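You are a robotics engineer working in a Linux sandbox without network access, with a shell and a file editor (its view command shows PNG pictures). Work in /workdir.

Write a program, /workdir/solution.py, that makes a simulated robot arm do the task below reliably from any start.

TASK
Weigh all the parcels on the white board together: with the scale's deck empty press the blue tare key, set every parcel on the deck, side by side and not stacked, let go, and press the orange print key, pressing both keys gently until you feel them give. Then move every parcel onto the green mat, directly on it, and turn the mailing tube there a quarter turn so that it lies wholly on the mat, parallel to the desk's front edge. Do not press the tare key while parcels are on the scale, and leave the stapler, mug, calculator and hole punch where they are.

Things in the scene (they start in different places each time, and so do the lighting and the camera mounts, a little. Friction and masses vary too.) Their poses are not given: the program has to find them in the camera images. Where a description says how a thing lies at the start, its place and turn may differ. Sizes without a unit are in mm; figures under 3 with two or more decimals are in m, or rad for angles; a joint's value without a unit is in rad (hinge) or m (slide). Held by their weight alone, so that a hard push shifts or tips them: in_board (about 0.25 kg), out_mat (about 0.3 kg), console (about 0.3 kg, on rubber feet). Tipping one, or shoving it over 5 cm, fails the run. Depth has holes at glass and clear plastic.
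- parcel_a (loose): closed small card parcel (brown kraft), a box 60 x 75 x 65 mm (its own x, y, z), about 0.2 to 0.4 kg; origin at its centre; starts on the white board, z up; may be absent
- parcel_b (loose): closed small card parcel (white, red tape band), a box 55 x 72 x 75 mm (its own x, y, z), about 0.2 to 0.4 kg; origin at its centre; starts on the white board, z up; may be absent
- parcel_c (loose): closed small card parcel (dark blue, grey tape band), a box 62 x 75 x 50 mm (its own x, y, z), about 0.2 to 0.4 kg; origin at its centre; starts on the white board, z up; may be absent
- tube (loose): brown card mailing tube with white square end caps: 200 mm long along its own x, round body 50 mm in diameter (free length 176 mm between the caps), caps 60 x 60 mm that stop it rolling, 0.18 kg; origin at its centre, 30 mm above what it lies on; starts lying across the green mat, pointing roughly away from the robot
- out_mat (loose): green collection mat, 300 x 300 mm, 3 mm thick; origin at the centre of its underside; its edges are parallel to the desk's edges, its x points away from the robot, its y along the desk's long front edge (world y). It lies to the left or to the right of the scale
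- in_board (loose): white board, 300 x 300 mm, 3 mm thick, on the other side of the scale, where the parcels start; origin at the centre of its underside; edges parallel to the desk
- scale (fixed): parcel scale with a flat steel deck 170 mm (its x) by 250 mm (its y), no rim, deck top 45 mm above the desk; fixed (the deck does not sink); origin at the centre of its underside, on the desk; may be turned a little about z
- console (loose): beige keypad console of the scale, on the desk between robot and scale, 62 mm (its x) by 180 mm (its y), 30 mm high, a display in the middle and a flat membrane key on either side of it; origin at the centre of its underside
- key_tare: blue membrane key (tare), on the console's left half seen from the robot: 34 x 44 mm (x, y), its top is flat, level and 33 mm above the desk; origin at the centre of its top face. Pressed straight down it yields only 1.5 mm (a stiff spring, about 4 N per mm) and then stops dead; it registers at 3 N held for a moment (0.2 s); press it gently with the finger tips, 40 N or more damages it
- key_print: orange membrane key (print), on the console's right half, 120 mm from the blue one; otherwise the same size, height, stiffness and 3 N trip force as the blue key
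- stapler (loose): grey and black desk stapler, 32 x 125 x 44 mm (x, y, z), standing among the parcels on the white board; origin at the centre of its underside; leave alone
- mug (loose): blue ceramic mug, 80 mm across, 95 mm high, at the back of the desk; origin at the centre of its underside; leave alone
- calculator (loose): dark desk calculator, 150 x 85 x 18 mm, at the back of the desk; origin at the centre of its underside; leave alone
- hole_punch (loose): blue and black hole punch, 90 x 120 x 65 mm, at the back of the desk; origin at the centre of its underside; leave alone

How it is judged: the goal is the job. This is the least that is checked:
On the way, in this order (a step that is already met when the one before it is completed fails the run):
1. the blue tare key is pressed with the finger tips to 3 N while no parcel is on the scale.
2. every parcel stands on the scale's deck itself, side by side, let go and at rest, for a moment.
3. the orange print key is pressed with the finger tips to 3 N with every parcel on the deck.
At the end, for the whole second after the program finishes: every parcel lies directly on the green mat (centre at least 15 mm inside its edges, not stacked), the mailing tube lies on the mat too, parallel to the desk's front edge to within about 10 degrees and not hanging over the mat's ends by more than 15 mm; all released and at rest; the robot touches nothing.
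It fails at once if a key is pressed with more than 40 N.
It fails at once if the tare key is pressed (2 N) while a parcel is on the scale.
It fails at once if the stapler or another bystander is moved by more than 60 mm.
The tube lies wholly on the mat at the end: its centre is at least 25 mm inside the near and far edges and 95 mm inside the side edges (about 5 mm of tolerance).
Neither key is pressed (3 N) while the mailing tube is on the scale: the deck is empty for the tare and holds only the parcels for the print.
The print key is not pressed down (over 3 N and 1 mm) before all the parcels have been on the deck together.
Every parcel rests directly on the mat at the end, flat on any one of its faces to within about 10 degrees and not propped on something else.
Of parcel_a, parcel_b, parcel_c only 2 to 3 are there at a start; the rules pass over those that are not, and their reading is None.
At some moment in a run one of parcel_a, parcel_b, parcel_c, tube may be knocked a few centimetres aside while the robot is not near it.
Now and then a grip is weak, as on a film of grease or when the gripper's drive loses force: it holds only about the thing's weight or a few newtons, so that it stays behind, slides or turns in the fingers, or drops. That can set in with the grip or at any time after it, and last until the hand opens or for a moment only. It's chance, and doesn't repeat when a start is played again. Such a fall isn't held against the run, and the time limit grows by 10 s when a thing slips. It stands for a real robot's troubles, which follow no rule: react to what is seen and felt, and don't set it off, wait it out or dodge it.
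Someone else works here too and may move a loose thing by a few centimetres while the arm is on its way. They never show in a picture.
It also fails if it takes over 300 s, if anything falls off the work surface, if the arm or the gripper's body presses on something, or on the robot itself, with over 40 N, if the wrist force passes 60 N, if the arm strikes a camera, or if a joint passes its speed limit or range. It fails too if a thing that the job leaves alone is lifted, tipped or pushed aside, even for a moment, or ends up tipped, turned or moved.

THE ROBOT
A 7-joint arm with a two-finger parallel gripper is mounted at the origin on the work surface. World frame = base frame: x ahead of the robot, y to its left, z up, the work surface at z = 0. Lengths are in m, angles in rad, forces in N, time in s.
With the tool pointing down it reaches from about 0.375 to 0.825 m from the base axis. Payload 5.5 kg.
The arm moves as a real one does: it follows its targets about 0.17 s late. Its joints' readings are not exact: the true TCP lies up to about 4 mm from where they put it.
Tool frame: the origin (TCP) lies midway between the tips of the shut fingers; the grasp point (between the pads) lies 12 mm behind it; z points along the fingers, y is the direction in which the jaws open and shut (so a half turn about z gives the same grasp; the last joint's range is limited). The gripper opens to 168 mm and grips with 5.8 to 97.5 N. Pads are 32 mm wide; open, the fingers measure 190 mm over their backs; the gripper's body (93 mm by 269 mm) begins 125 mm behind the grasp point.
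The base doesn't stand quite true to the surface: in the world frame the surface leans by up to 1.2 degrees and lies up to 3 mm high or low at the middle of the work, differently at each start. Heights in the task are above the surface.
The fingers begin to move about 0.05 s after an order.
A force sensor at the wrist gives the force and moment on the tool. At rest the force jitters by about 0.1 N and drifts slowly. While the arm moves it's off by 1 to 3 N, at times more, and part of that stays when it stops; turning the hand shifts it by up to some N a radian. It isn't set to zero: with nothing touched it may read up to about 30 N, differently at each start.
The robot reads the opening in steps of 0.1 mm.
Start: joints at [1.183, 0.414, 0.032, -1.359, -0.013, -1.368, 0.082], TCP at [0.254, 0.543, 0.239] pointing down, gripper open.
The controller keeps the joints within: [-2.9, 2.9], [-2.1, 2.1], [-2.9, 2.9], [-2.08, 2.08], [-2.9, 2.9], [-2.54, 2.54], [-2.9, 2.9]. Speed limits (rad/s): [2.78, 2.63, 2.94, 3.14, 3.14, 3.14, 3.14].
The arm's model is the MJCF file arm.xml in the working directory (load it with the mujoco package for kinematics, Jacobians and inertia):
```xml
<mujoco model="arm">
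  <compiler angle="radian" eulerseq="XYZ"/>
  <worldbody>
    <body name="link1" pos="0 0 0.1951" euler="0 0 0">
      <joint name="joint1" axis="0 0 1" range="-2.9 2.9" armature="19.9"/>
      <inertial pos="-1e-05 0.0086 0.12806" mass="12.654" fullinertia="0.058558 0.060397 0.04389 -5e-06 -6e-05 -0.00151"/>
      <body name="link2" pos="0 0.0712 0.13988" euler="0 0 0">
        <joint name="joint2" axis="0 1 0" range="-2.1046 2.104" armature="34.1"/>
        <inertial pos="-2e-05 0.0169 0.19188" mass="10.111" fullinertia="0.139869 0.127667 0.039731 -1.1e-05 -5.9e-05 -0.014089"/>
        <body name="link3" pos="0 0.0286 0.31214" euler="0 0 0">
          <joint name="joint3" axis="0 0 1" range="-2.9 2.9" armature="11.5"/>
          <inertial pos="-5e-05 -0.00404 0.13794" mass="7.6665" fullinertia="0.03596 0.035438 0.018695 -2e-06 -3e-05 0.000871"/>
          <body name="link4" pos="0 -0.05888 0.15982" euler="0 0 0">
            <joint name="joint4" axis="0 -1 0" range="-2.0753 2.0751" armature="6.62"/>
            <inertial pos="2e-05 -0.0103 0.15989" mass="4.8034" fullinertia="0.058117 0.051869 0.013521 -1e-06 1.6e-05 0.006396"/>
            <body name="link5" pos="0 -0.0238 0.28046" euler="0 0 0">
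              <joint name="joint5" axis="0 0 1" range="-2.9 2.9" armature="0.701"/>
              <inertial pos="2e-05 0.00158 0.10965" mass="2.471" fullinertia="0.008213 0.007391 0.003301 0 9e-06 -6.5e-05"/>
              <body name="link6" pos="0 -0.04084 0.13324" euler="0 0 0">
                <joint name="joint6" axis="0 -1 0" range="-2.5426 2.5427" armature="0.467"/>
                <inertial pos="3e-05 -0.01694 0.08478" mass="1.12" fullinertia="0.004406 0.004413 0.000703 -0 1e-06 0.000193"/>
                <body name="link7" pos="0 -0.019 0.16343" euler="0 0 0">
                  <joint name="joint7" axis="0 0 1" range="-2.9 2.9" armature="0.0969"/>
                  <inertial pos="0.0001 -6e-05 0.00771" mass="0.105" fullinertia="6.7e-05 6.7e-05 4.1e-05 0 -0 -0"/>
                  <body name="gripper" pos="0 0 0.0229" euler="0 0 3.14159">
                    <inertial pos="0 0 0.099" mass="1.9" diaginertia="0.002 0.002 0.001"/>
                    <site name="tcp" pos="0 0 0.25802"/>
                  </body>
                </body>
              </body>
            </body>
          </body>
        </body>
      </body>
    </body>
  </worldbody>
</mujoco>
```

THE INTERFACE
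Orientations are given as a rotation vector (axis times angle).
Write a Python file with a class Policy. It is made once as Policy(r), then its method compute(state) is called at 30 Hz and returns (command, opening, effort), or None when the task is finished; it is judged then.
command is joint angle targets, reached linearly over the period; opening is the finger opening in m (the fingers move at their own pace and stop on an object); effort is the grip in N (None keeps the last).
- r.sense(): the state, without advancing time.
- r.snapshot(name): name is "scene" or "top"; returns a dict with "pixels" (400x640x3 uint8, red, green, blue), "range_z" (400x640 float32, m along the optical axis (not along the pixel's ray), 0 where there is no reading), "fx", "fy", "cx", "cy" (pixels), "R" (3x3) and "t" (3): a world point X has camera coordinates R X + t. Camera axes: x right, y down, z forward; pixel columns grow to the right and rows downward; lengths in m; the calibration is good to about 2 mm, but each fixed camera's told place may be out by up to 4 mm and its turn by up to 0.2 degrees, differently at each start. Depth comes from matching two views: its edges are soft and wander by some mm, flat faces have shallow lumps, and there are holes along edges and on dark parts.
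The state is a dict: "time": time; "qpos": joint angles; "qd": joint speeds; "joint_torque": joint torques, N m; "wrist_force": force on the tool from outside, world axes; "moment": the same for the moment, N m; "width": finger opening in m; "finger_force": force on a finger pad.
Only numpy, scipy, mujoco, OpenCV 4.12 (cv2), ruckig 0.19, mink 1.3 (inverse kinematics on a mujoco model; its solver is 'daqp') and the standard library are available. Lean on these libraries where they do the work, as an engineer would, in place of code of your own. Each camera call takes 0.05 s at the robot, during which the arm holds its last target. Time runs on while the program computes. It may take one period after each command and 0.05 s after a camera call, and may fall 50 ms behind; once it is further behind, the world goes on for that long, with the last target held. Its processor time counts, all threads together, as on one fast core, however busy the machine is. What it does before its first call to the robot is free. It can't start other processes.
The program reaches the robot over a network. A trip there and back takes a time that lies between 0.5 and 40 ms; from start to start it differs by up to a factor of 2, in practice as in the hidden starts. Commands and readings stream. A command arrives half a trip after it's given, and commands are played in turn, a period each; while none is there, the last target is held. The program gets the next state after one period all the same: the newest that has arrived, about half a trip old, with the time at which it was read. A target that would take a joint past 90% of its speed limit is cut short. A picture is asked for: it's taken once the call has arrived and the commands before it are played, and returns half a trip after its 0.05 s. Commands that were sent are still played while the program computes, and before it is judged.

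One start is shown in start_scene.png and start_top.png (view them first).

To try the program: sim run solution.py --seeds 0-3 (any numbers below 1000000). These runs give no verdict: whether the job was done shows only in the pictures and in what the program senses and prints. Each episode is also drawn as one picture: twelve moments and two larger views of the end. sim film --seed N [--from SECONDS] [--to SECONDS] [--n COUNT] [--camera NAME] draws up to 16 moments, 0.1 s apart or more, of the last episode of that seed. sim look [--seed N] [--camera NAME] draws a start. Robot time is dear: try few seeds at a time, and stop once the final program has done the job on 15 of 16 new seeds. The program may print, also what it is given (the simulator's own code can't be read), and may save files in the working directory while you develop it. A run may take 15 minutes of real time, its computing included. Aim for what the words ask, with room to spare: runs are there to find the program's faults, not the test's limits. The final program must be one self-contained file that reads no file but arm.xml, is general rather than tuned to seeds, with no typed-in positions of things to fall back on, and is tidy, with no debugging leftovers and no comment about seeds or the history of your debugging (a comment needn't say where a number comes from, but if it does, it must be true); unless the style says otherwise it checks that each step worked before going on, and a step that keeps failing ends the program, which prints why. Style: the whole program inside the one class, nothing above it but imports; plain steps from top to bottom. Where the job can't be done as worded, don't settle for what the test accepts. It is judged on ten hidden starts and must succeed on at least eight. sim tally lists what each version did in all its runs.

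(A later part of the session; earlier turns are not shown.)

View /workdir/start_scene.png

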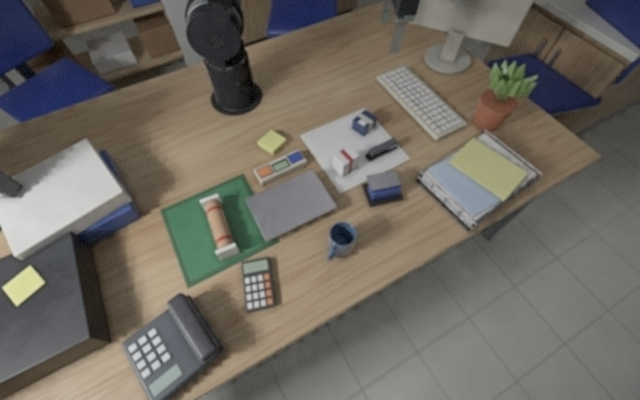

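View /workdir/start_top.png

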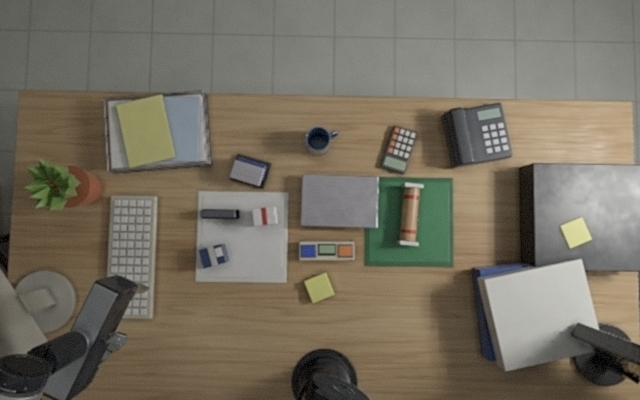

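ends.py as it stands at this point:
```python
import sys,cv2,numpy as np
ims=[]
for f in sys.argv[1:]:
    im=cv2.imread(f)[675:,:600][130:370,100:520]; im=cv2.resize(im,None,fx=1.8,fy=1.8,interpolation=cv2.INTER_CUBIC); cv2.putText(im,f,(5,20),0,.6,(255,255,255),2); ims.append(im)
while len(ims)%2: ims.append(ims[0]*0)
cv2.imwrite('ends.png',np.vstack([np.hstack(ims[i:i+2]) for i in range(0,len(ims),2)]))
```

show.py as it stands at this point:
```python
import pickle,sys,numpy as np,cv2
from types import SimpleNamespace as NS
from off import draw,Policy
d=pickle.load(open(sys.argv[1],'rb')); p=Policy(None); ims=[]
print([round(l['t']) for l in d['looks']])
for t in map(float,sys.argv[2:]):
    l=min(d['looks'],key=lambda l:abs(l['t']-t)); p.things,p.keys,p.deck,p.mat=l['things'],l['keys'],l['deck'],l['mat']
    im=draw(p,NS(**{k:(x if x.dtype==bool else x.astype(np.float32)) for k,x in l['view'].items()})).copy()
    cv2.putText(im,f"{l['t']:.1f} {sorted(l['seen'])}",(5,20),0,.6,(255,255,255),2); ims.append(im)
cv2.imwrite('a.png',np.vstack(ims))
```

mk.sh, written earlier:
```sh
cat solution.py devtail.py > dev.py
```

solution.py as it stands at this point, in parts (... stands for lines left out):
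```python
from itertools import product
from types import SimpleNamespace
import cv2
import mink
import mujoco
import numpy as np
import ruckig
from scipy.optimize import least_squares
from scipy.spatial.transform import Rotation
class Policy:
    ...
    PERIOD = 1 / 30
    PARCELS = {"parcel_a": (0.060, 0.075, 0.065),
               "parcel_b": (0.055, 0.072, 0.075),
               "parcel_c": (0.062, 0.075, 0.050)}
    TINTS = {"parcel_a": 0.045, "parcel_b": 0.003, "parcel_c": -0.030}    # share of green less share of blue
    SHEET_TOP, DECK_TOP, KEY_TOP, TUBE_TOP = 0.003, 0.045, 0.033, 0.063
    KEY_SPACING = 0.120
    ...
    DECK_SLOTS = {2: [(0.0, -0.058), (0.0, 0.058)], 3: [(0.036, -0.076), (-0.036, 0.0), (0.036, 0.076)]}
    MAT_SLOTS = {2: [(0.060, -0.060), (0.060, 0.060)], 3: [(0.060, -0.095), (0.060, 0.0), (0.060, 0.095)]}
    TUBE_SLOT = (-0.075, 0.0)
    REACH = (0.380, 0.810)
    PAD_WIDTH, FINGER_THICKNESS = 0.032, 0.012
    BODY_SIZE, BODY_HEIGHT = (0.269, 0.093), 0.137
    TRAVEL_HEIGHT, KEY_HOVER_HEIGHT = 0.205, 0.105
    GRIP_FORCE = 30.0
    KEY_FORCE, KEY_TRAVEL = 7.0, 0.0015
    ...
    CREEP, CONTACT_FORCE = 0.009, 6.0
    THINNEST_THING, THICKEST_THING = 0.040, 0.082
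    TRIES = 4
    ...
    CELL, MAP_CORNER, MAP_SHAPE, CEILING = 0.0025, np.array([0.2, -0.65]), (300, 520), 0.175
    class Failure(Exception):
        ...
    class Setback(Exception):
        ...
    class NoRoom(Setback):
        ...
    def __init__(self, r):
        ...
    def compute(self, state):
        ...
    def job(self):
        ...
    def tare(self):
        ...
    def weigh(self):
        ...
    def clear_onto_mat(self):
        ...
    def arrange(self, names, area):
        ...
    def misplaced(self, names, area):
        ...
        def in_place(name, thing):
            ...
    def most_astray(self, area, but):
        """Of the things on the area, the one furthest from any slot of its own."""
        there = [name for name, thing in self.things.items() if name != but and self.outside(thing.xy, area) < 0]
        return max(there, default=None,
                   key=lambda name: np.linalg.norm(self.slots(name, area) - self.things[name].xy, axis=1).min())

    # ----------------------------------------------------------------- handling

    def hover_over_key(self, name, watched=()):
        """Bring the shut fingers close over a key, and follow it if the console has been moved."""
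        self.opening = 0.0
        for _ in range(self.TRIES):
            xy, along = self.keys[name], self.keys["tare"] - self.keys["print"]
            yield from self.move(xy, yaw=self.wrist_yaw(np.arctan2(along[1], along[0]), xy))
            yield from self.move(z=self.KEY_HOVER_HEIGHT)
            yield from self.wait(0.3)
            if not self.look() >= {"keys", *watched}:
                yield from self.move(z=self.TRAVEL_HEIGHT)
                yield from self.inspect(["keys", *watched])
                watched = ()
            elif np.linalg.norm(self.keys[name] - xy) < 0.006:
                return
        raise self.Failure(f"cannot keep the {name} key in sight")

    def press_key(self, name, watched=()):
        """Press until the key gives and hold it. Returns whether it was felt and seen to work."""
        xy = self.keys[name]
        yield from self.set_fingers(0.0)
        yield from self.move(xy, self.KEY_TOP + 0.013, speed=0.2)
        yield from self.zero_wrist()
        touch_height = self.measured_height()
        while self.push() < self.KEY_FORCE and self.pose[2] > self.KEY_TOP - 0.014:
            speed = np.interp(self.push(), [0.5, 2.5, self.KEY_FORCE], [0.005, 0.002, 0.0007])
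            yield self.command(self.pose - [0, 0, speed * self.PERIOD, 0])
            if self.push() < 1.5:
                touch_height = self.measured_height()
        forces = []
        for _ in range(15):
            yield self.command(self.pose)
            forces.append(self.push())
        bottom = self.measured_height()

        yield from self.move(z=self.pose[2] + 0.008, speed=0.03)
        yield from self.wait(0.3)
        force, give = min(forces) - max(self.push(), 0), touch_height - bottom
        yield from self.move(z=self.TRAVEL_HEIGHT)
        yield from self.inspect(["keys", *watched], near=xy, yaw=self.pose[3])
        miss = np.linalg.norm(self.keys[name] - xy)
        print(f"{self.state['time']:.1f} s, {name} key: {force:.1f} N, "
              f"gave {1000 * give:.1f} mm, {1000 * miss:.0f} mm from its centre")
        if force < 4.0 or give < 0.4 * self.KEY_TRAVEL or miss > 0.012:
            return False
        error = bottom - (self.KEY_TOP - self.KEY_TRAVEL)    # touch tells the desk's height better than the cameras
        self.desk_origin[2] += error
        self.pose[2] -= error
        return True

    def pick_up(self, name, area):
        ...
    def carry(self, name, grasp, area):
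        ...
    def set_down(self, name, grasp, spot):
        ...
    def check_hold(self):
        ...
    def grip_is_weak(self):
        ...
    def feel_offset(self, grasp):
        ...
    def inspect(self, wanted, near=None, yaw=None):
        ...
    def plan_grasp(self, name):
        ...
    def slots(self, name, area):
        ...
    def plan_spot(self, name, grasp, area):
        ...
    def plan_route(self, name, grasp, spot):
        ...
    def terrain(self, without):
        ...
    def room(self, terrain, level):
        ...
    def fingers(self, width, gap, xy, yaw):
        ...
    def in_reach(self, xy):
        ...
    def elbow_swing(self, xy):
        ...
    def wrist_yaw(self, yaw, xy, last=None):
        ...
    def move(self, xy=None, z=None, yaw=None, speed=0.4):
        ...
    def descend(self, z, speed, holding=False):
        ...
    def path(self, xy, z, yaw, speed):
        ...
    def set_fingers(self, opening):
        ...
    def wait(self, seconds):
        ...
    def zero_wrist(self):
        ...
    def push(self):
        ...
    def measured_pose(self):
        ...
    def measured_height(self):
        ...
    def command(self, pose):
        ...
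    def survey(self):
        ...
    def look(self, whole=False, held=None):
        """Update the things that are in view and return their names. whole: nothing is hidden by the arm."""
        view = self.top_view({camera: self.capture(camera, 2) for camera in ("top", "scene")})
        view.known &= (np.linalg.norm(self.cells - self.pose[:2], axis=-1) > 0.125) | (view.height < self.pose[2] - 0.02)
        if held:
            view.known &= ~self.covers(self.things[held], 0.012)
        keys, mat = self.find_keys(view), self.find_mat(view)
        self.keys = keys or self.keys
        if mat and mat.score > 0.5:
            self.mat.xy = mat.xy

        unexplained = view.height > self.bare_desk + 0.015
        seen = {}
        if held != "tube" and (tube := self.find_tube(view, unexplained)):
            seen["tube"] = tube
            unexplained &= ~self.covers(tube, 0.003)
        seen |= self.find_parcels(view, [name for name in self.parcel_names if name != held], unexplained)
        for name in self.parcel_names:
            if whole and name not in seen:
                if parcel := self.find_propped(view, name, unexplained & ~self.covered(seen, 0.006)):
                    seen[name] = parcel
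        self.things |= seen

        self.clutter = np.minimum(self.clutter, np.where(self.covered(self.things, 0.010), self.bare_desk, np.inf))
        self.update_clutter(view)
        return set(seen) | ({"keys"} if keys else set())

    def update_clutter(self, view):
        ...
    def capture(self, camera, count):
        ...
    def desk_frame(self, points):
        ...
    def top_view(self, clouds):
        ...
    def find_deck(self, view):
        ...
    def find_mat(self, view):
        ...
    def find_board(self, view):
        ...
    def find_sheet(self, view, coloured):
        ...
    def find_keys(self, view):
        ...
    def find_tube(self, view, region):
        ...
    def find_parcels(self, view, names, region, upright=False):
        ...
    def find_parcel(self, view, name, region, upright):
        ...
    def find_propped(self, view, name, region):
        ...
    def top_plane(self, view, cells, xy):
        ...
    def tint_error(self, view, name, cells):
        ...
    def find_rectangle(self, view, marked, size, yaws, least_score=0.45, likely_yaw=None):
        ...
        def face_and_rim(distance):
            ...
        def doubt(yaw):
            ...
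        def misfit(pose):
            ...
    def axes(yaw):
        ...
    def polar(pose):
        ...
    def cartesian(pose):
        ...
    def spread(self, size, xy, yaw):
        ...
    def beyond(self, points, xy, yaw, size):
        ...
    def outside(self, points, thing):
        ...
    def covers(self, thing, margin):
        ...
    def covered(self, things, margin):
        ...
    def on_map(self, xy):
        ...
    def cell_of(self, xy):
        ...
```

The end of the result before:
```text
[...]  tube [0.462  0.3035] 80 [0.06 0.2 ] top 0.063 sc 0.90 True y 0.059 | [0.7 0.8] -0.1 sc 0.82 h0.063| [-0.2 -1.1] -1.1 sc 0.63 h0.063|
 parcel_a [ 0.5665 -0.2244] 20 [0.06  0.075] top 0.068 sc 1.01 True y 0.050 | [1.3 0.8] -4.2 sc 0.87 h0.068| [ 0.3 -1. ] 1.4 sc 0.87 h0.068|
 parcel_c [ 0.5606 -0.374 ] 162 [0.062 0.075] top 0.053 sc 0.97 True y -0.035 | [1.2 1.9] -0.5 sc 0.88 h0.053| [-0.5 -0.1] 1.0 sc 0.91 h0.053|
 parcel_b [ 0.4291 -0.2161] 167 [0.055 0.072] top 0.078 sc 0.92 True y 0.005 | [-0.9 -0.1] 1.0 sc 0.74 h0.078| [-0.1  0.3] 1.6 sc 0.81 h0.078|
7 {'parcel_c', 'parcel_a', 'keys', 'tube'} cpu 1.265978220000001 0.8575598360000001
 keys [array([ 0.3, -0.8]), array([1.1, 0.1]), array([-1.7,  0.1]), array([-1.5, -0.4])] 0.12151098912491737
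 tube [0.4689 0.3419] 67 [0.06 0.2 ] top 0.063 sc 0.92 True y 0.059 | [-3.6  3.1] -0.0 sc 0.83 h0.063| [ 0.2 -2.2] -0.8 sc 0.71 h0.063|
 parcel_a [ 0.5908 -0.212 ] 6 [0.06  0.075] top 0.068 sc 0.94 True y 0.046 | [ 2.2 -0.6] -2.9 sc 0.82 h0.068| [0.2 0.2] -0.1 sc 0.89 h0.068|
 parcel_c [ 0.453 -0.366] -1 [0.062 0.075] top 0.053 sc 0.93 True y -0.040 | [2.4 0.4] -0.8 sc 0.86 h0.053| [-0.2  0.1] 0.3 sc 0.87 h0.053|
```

```bash
cd /workdir; python - <<'E'
s=open('solution.py').read()
def rep(a,b):
    global s
    assert a in s,a
    s=s.replace(a,b)
def between(a,b,new):
    global s
    i=s.index(a); j=s.index(b,i); s=s[:i]+new+s[j:]
rep('''        view.known &= (np.linalg.norm(self.cells - self.pose[:2], axis=-1) > 0.125) | (view.height < self.pose[2] - 0.02)
''','''        by_fingers = np.linalg.norm(self.cells - self.pose[:2], axis=-1) < self.state["width"] / 2 + 0.04
        view.known &= ~by_fingers | (view.height < self.pose[2] - 0.02)
''')
between('    def hover_over_key(','    def press_key','''    def hover_over_key(self, name, watched=()):
        """Bring the shut fingers close over a key, and follow it if the console has been moved."""
        self.opening = 0.0
        for _ in range(self.TRIES):
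            xy, along = self.keys[name], self.keys["tare"] - self.keys["print"]
            yaw = self.wrist_yaw(np.arctan2(along[1], along[0]), xy)
            yield from self.move(xy, yaw=yaw)
            yield from self.move(z=self.KEY_HOVER_HEIGHT)
            yield from self.wait(0.3)
            if not self.look() >= {"keys", *watched}:
                yield from self.move(z=self.TRAVEL_HEIGHT)
                yield from self.inspect(["keys", *watched])
                yield from self.move(xy, yaw=yaw)
            if np.linalg.norm(self.keys[name] - xy) < 0.006:
                return
        raise self.Failure(f"the {name} key does not stay where it is")

''')
open('solution.py','w').write(s)
E
cat > droptail.py <<'E'

_Dev = Policy
class Policy(_Dev):
    """Lets go mid-carry to exercise the recovery."""
    def __init__(self,r):
        super().__init__(r); self.rng=np.random.default_rng(); self.n=0; self.when=set(self.rng.choice(5,2,replace=False)); self.cd=None
    def plan_route(self,n,g,s):
        r=super().plan_route(n,g,s)
        if self.opening==0:
            if self.n in self.when: self.cd=int(self.rng.integers(12,42)); self.who=n
            self.n+=1
        return r
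    def compute(self,state):
        out=super().compute(state)
        if out is not None and self.cd is not None:
            self.cd-=1
            if self.cd==0: print('  INJECT drop',self.who,round(state['time'],1),self.pose.round(3)); self.w=state['width']+.008
            if self.cd<=0: out=(out[0],self.w,out[2])
            if self.cd<-9: self.cd=None
        return out
E
sh mk.sh; cat dev.py droptail.py > drop.py; time sim run drop.py --seeds 5-8
```

```text
seed 5: ran (163.13 s, 7.53 s of it while the program computed)
  peaks (forces smoothed over 0.04 s; joint_speed as a share of its limit): {'wrist_N': 24.9, 'joint_speed': 0.55}; upsets: ['tube knocked at 61.9 s']
  printed:
    13.4 s, tare key: 9.6 N, gave 1.3 mm, 1 mm from its centre
      look 65.9 missing [] tube:d=[ 15. -40.] -0deg top=0.063 flat=True sc=0.88
    65.9 s, print key: 10.0 N, gave 1.4 mm, 1 mm from its centre
      look 97.0 missing ['parcel_c'] tube:d=[ 1. 15.] 2deg top=0.063 flat=True sc=0.66
      INJECT drop parcel_c 98.7 [ 0.611  0.293  0.103 -3.136]
    99.4 s, parcel_c: it slipped from the fingers
      look 101.7 missing [] parcel_c:d=[ -6. 233.] -6deg top=0.053 flat=True sc=0.88 tube:d=[-1. -8.] -2deg top=0.063 flat=True sc=0.77
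      INJECT drop parcel_a 113.8 [ 0.647 -0.03   0.132 -3.128]
    115.3 s, parcel_a: it slipped from the fingers
      look 117.5 missing [] parcel_a:d=[10. 10.] -1deg top=0.110 flat=True sc=1.04
      look 161.1 whole missing []
    Done at 161.1 s
    data/run_8502871898.pkl
seed 6: ran (222.56 s, 10.82 s of it while the program computed)
  peaks (forces smoothed over 0.04 s; joint_speed as a share of its limit): {'wrist_N': 28.86, 'joint_speed': 0.57}; upsets: ['parcel_a knocked at 34.5 s']
  printed:
    13.4 s, tare key: 8.8 N, gave 1.3 mm, 1 mm from its centre
      look 81.4 whole missing [] parcel_a:d=[ 5. 69.] 2deg top=0.090 flat=False sc=0.00
      look 89.4 whole missing [] parcel_a:d=[4. 0.] 0deg top=0.091 flat=False sc=0.00
      INJECT drop parcel_a 104.5 [ 0.656  0.074  0.194 -0.038]
    105.9 s, parcel_a: it slipped from the fingers
      look 108.1 missing ['tube'] parcel_a:d=[   4. -124.] -0deg top=0.110 flat=True sc=0.74
    120.3 s, print key: 9.3 N, gave 1.3 mm, 1 mm from its centre
      INJECT drop tube 133.5 [ 0.431  0.303  0.071 -2.43 ]
    134.6 s, tube: it slipped from the fingers
      look 137.1 missing [] tube:d=[-24.   1.] -35deg top=0.063 flat=True sc=0.90
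      look 220.5 whole missing []
    Done at 220.5 s
    data/run_8394314603.pkl
seed 7: ran (155.93 s, 6.88 s of it while the program computed)
  peaks (forces smoothed over 0.04 s; joint_speed as a share of its limit): {'wrist_N': 23.85, 'joint_speed': 0.53}; upsets: ['parcel_c knocked at 33.3 s']
  printed:
    13.6 s, tare key: 9.6 N, gave 1.4 mm, 0 mm from its centre
      look 35.7 missing [] parcel_c:d=[-51. -24.] -2deg top=0.053 flat=True sc=0.94
    65.5 s, print key: 8.5 N, gave 1.3 mm, 1 mm from its centre
      look 89.0 missing [] tube:d=[-1. 12.] -2deg top=0.063 flat=True sc=0.37
    97.1 s, parcel_a: it slipped from the fingers
      look 100.9 missing [] tube:d=[ 2. -8.] 5deg top=0.063 flat=True sc=0.88 keys [-0.004 -0.002]
      INJECT drop parcel_c 110.8 [ 0.546  0.117  0.168 -3.122]
    112.9 s, parcel_c: it slipped from the fingers
      look 114.8 missing [] parcel_c:d=[-205.  196.] -32deg top=0.053 flat=True sc=0.62
      INJECT drop parcel_c 126.8 [ 0.536  0.257  0.061 -3.41 ]
    128.1 s, parcel_c: it slipped from the fingers
      look 130.6 missing [] parcel_c:d=[90. 99.] 14deg top=0.053 flat=True sc=0.90
      look 154.0 whole missing []
    Done at 154.0 s
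    data/run_8478840250.pkl
seed 8: ran (190.35 s, 10.49 s of it while the program computed)
  peaks (forces smoothed over 0.04 s; joint_speed as a share of its limit): {'wrist_N': 24.14, 'joint_speed': 0.67}; upsets: ['console was moved 16 mm at 3.9 s', 'tube knocked at 17.2 s']
  printed:
      look 4.6 missing [] keys [0.01  0.013]
    14.9 s, tare key: 9.5 N, gave 1.3 mm, 3 mm from its centre
      look 25.9 missing ['parcel_b', 'parcel_c'] tube:d=[ 3. 78.] -0deg top=0.063 flat=True sc=0.85
      INJECT drop parcel_b 27.4 [ 0.656 -0.05   0.128 -0.058]
    28.2 s, parcel_b: it slipped from the fingers
      look 30.3 missing [] parcel_b:d=[ 77. 142.] 1deg top=0.120 flat=True sc=0.85
    85.4 s, print key: 8.9 N, gave 1.3 mm, 2 mm from its centre
      look 117.8 missing ['parcel_c'] mat [ 0.001 -0.004]
      INJECT drop parcel_c 119.5 [ 0.577  0.205  0.103 -0.007]
    121.2 s, parcel_c: it slipped from the fingers
      look 123.4 missing [] parcel_c:d=[-81.  98.] -4deg top=0.053 flat=True sc=0.85
      look 147.7 missing [] parcel_a:d=[5. 8.] -1deg top=0.068 flat=True sc=0.92
      look 188.2 whole missing []
    Done at 188.2 s
    data/run_8748460184.pkl
seed 5 drawn, picture: /workdir/pics/film_21_5.png
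seed 6 drawn, picture: /workdir/pics/film_21_6.png
seed 7 drawn, picture: /workdir/pics/film_21_7.png
seed 8 drawn, picture: /workdir/pics/film_21_8.png
4 run

real	5m54.372s
user	0m0.051s
sys	0m0.012s
```

```bash
cd /workdir; python ends.py pics/film_21_*.png; python show.py data/run_8394314603.pkl 76 81.4 89.4 108; cp a.png b.png;  python show.py data/run_8478840250.pkl 89 100.9 114.8; cp a.png c.png; python show.py data/run_8502871898.pkl 97
```

View /workdir/ends.png

View /workdir/b.png

View /workdir/c.png

```text
[5, 13, 16, 24, 35, 44, 56, 64, 77, 81, 87, 89, 103, 108, 111, 120, 123, 132, 137, 139, 148, 160, 169, 180, 189, 200, 209, 221]
[5, 14, 16, 24, 36, 44, 57, 66, 68, 77, 89, 99, 101, 109, 115, 117, 125, 131, 133, 141, 154]
[5, 13, 16, 25, 36, 44, 57, 66, 68, 77, 89, 97, 102, 104, 112, 117, 119, 129, 141, 149, 161]
```

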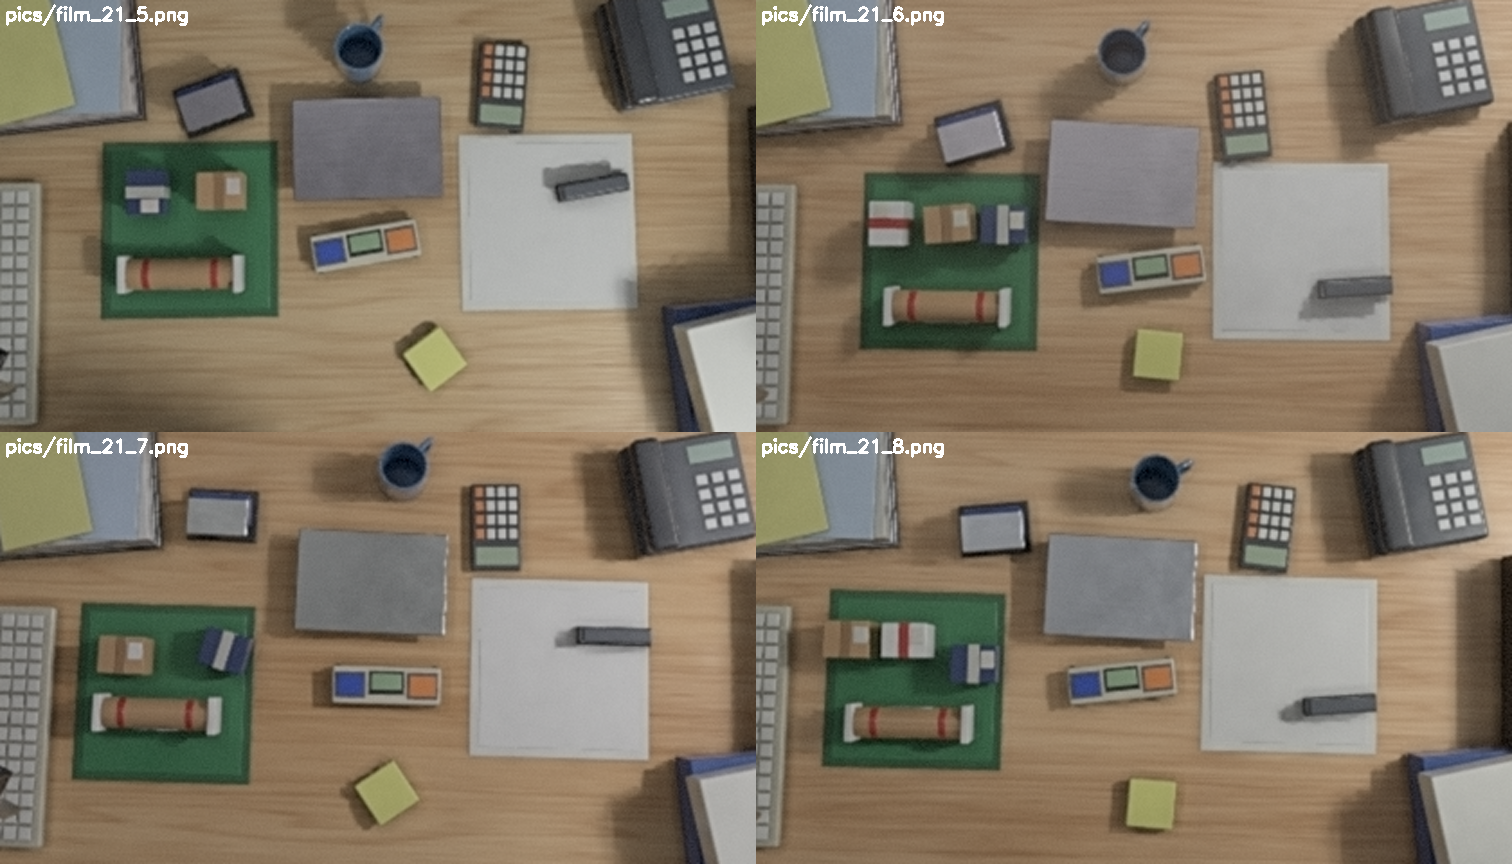

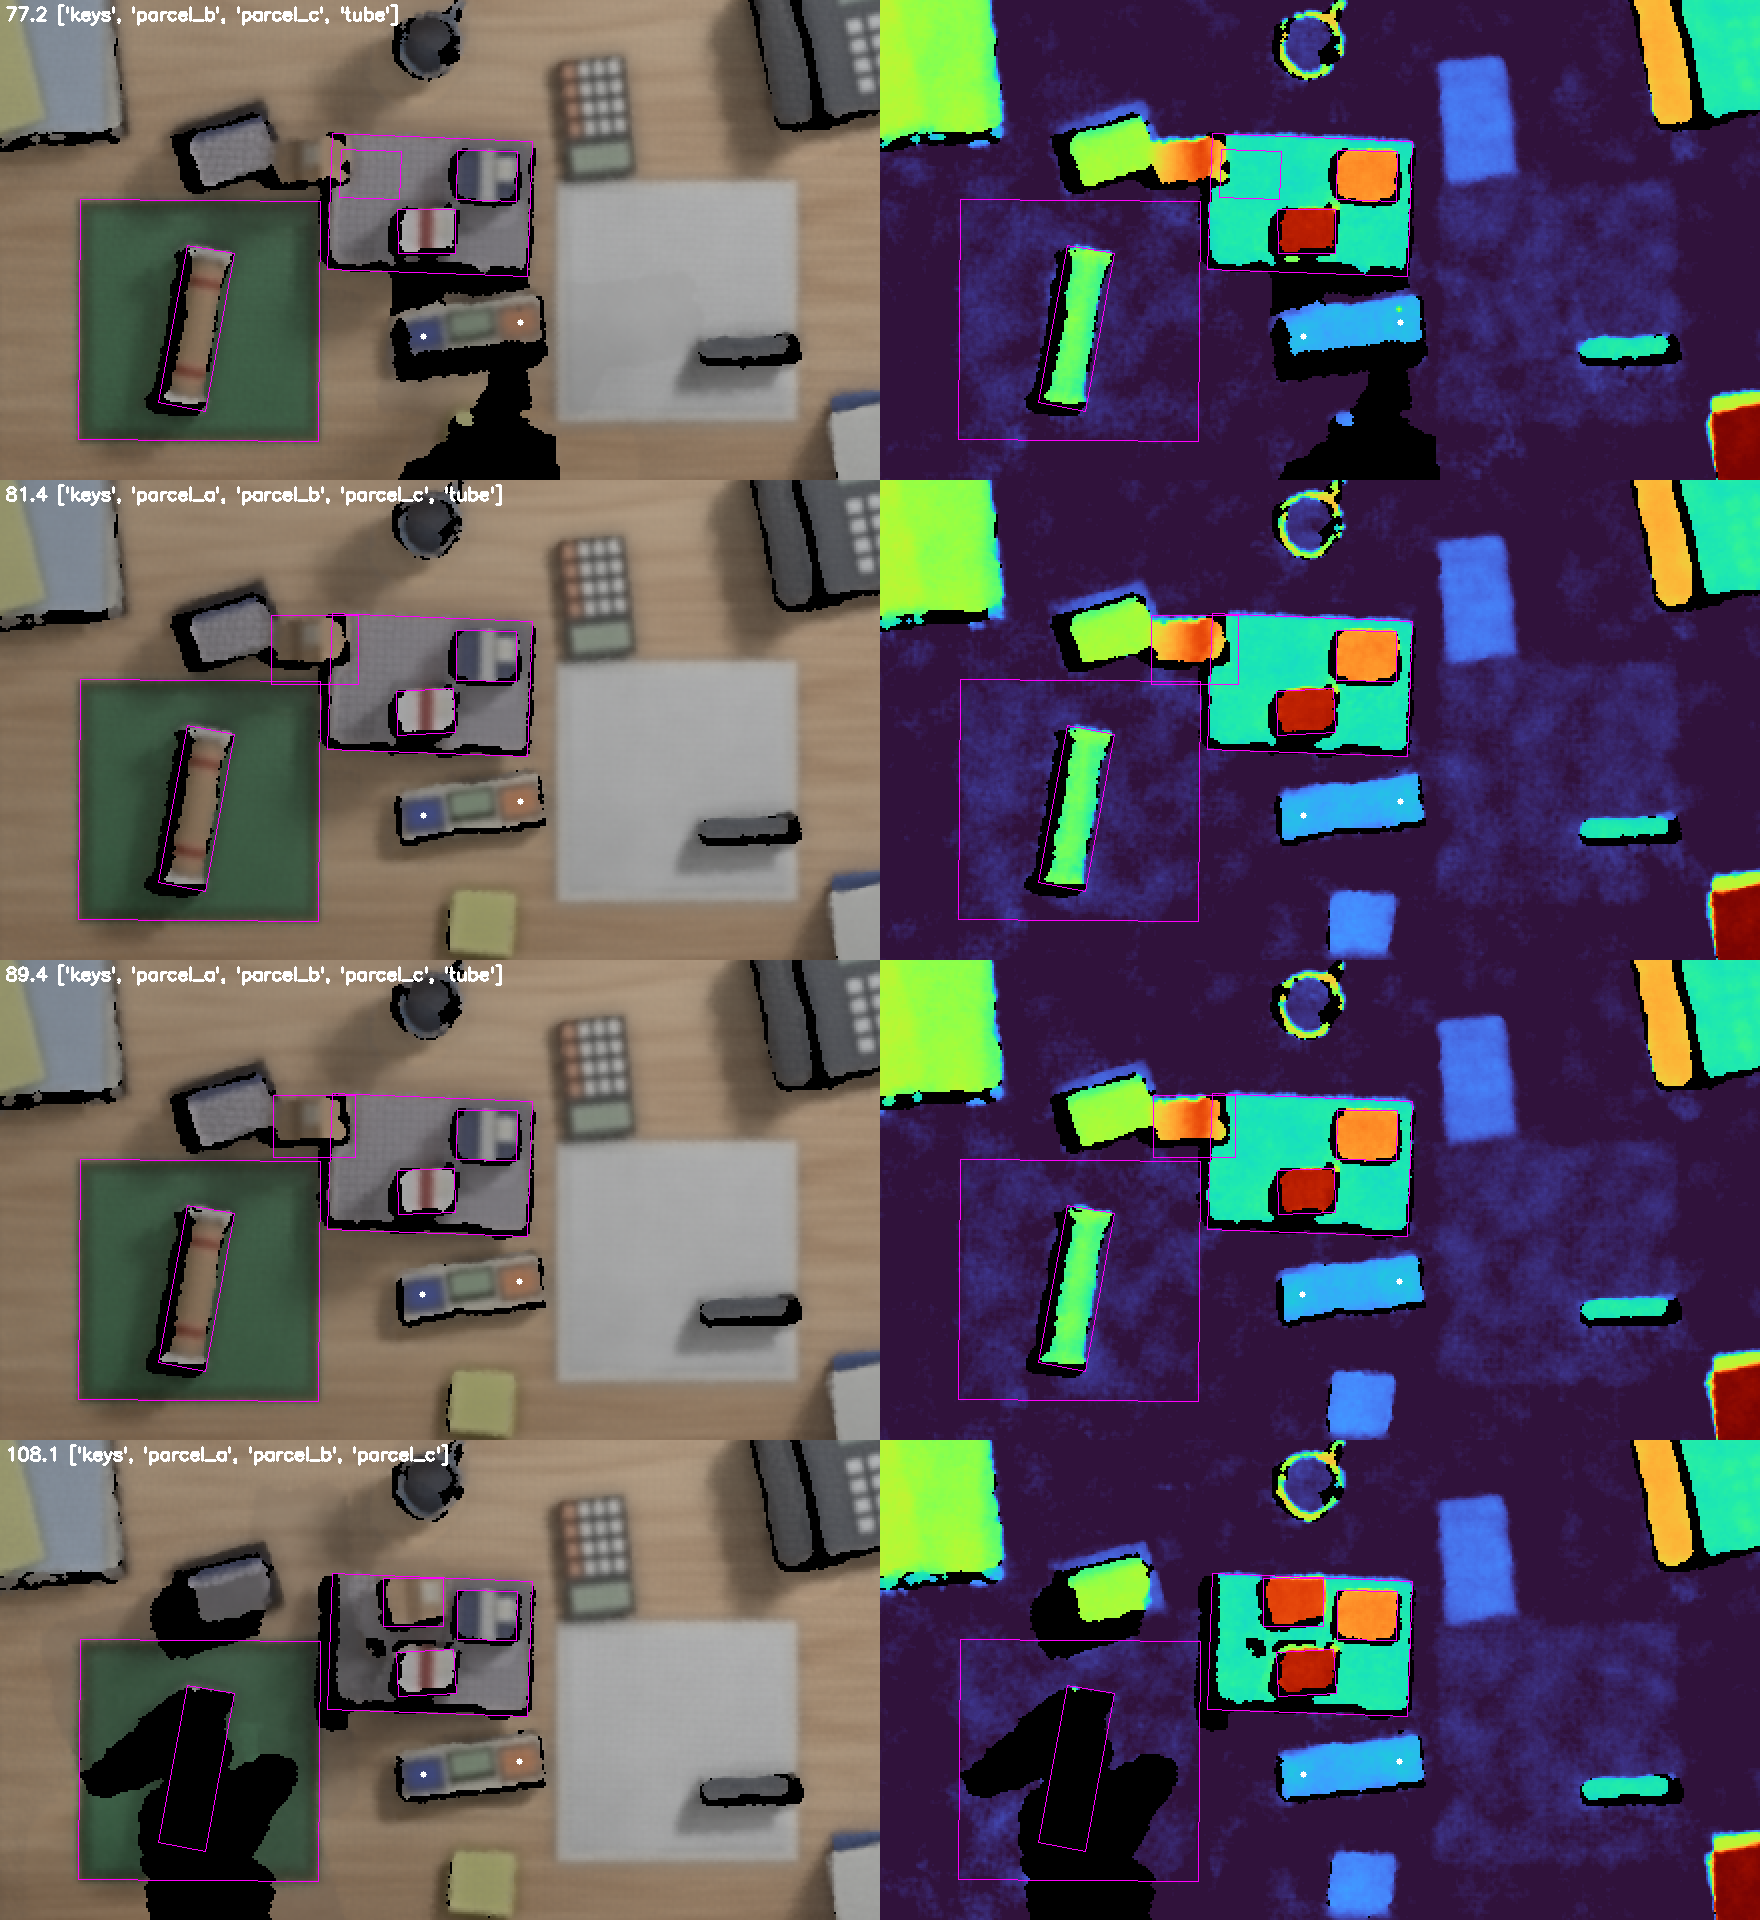

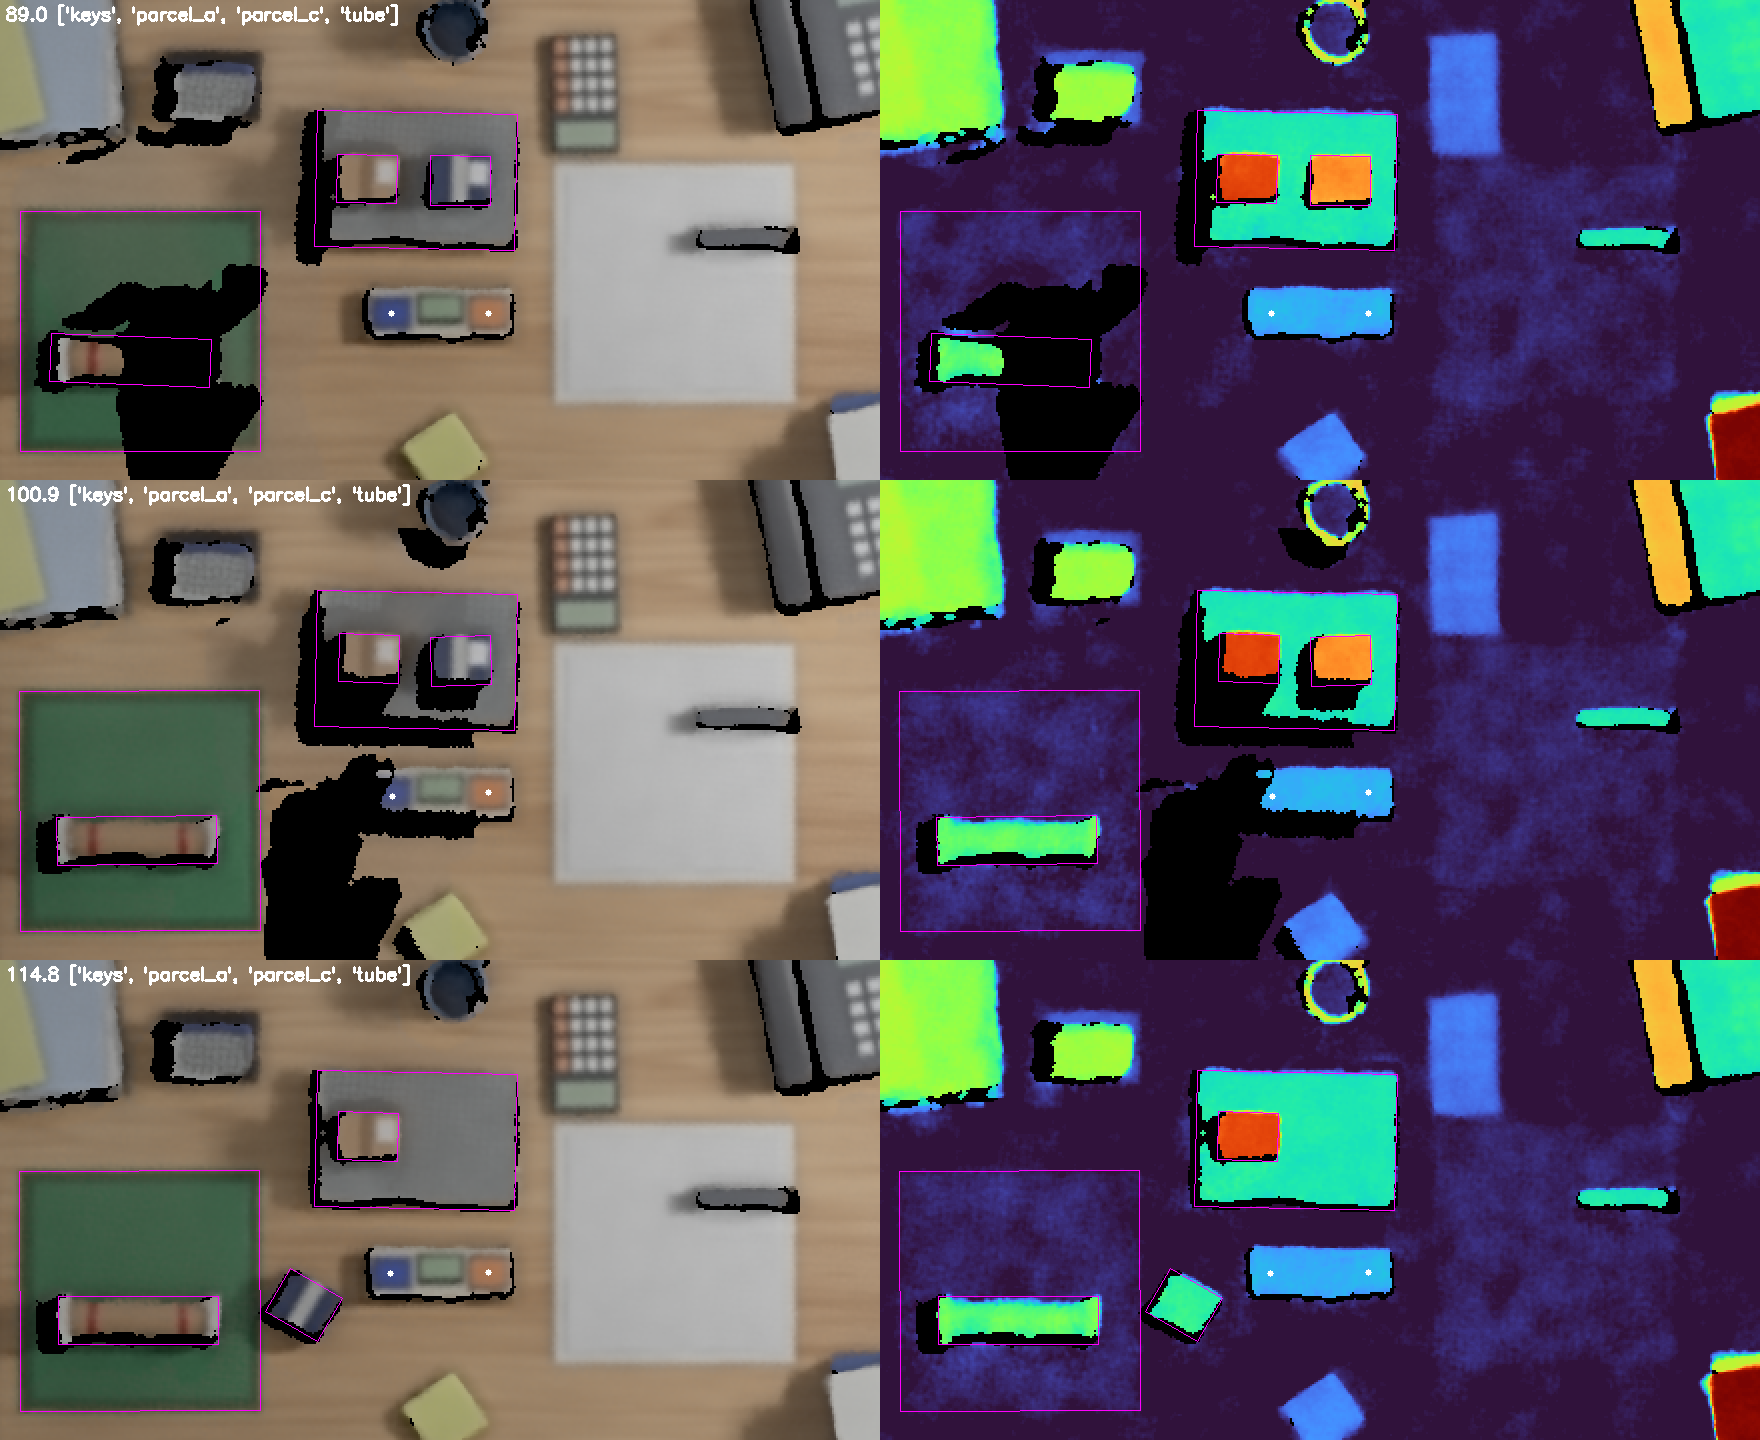

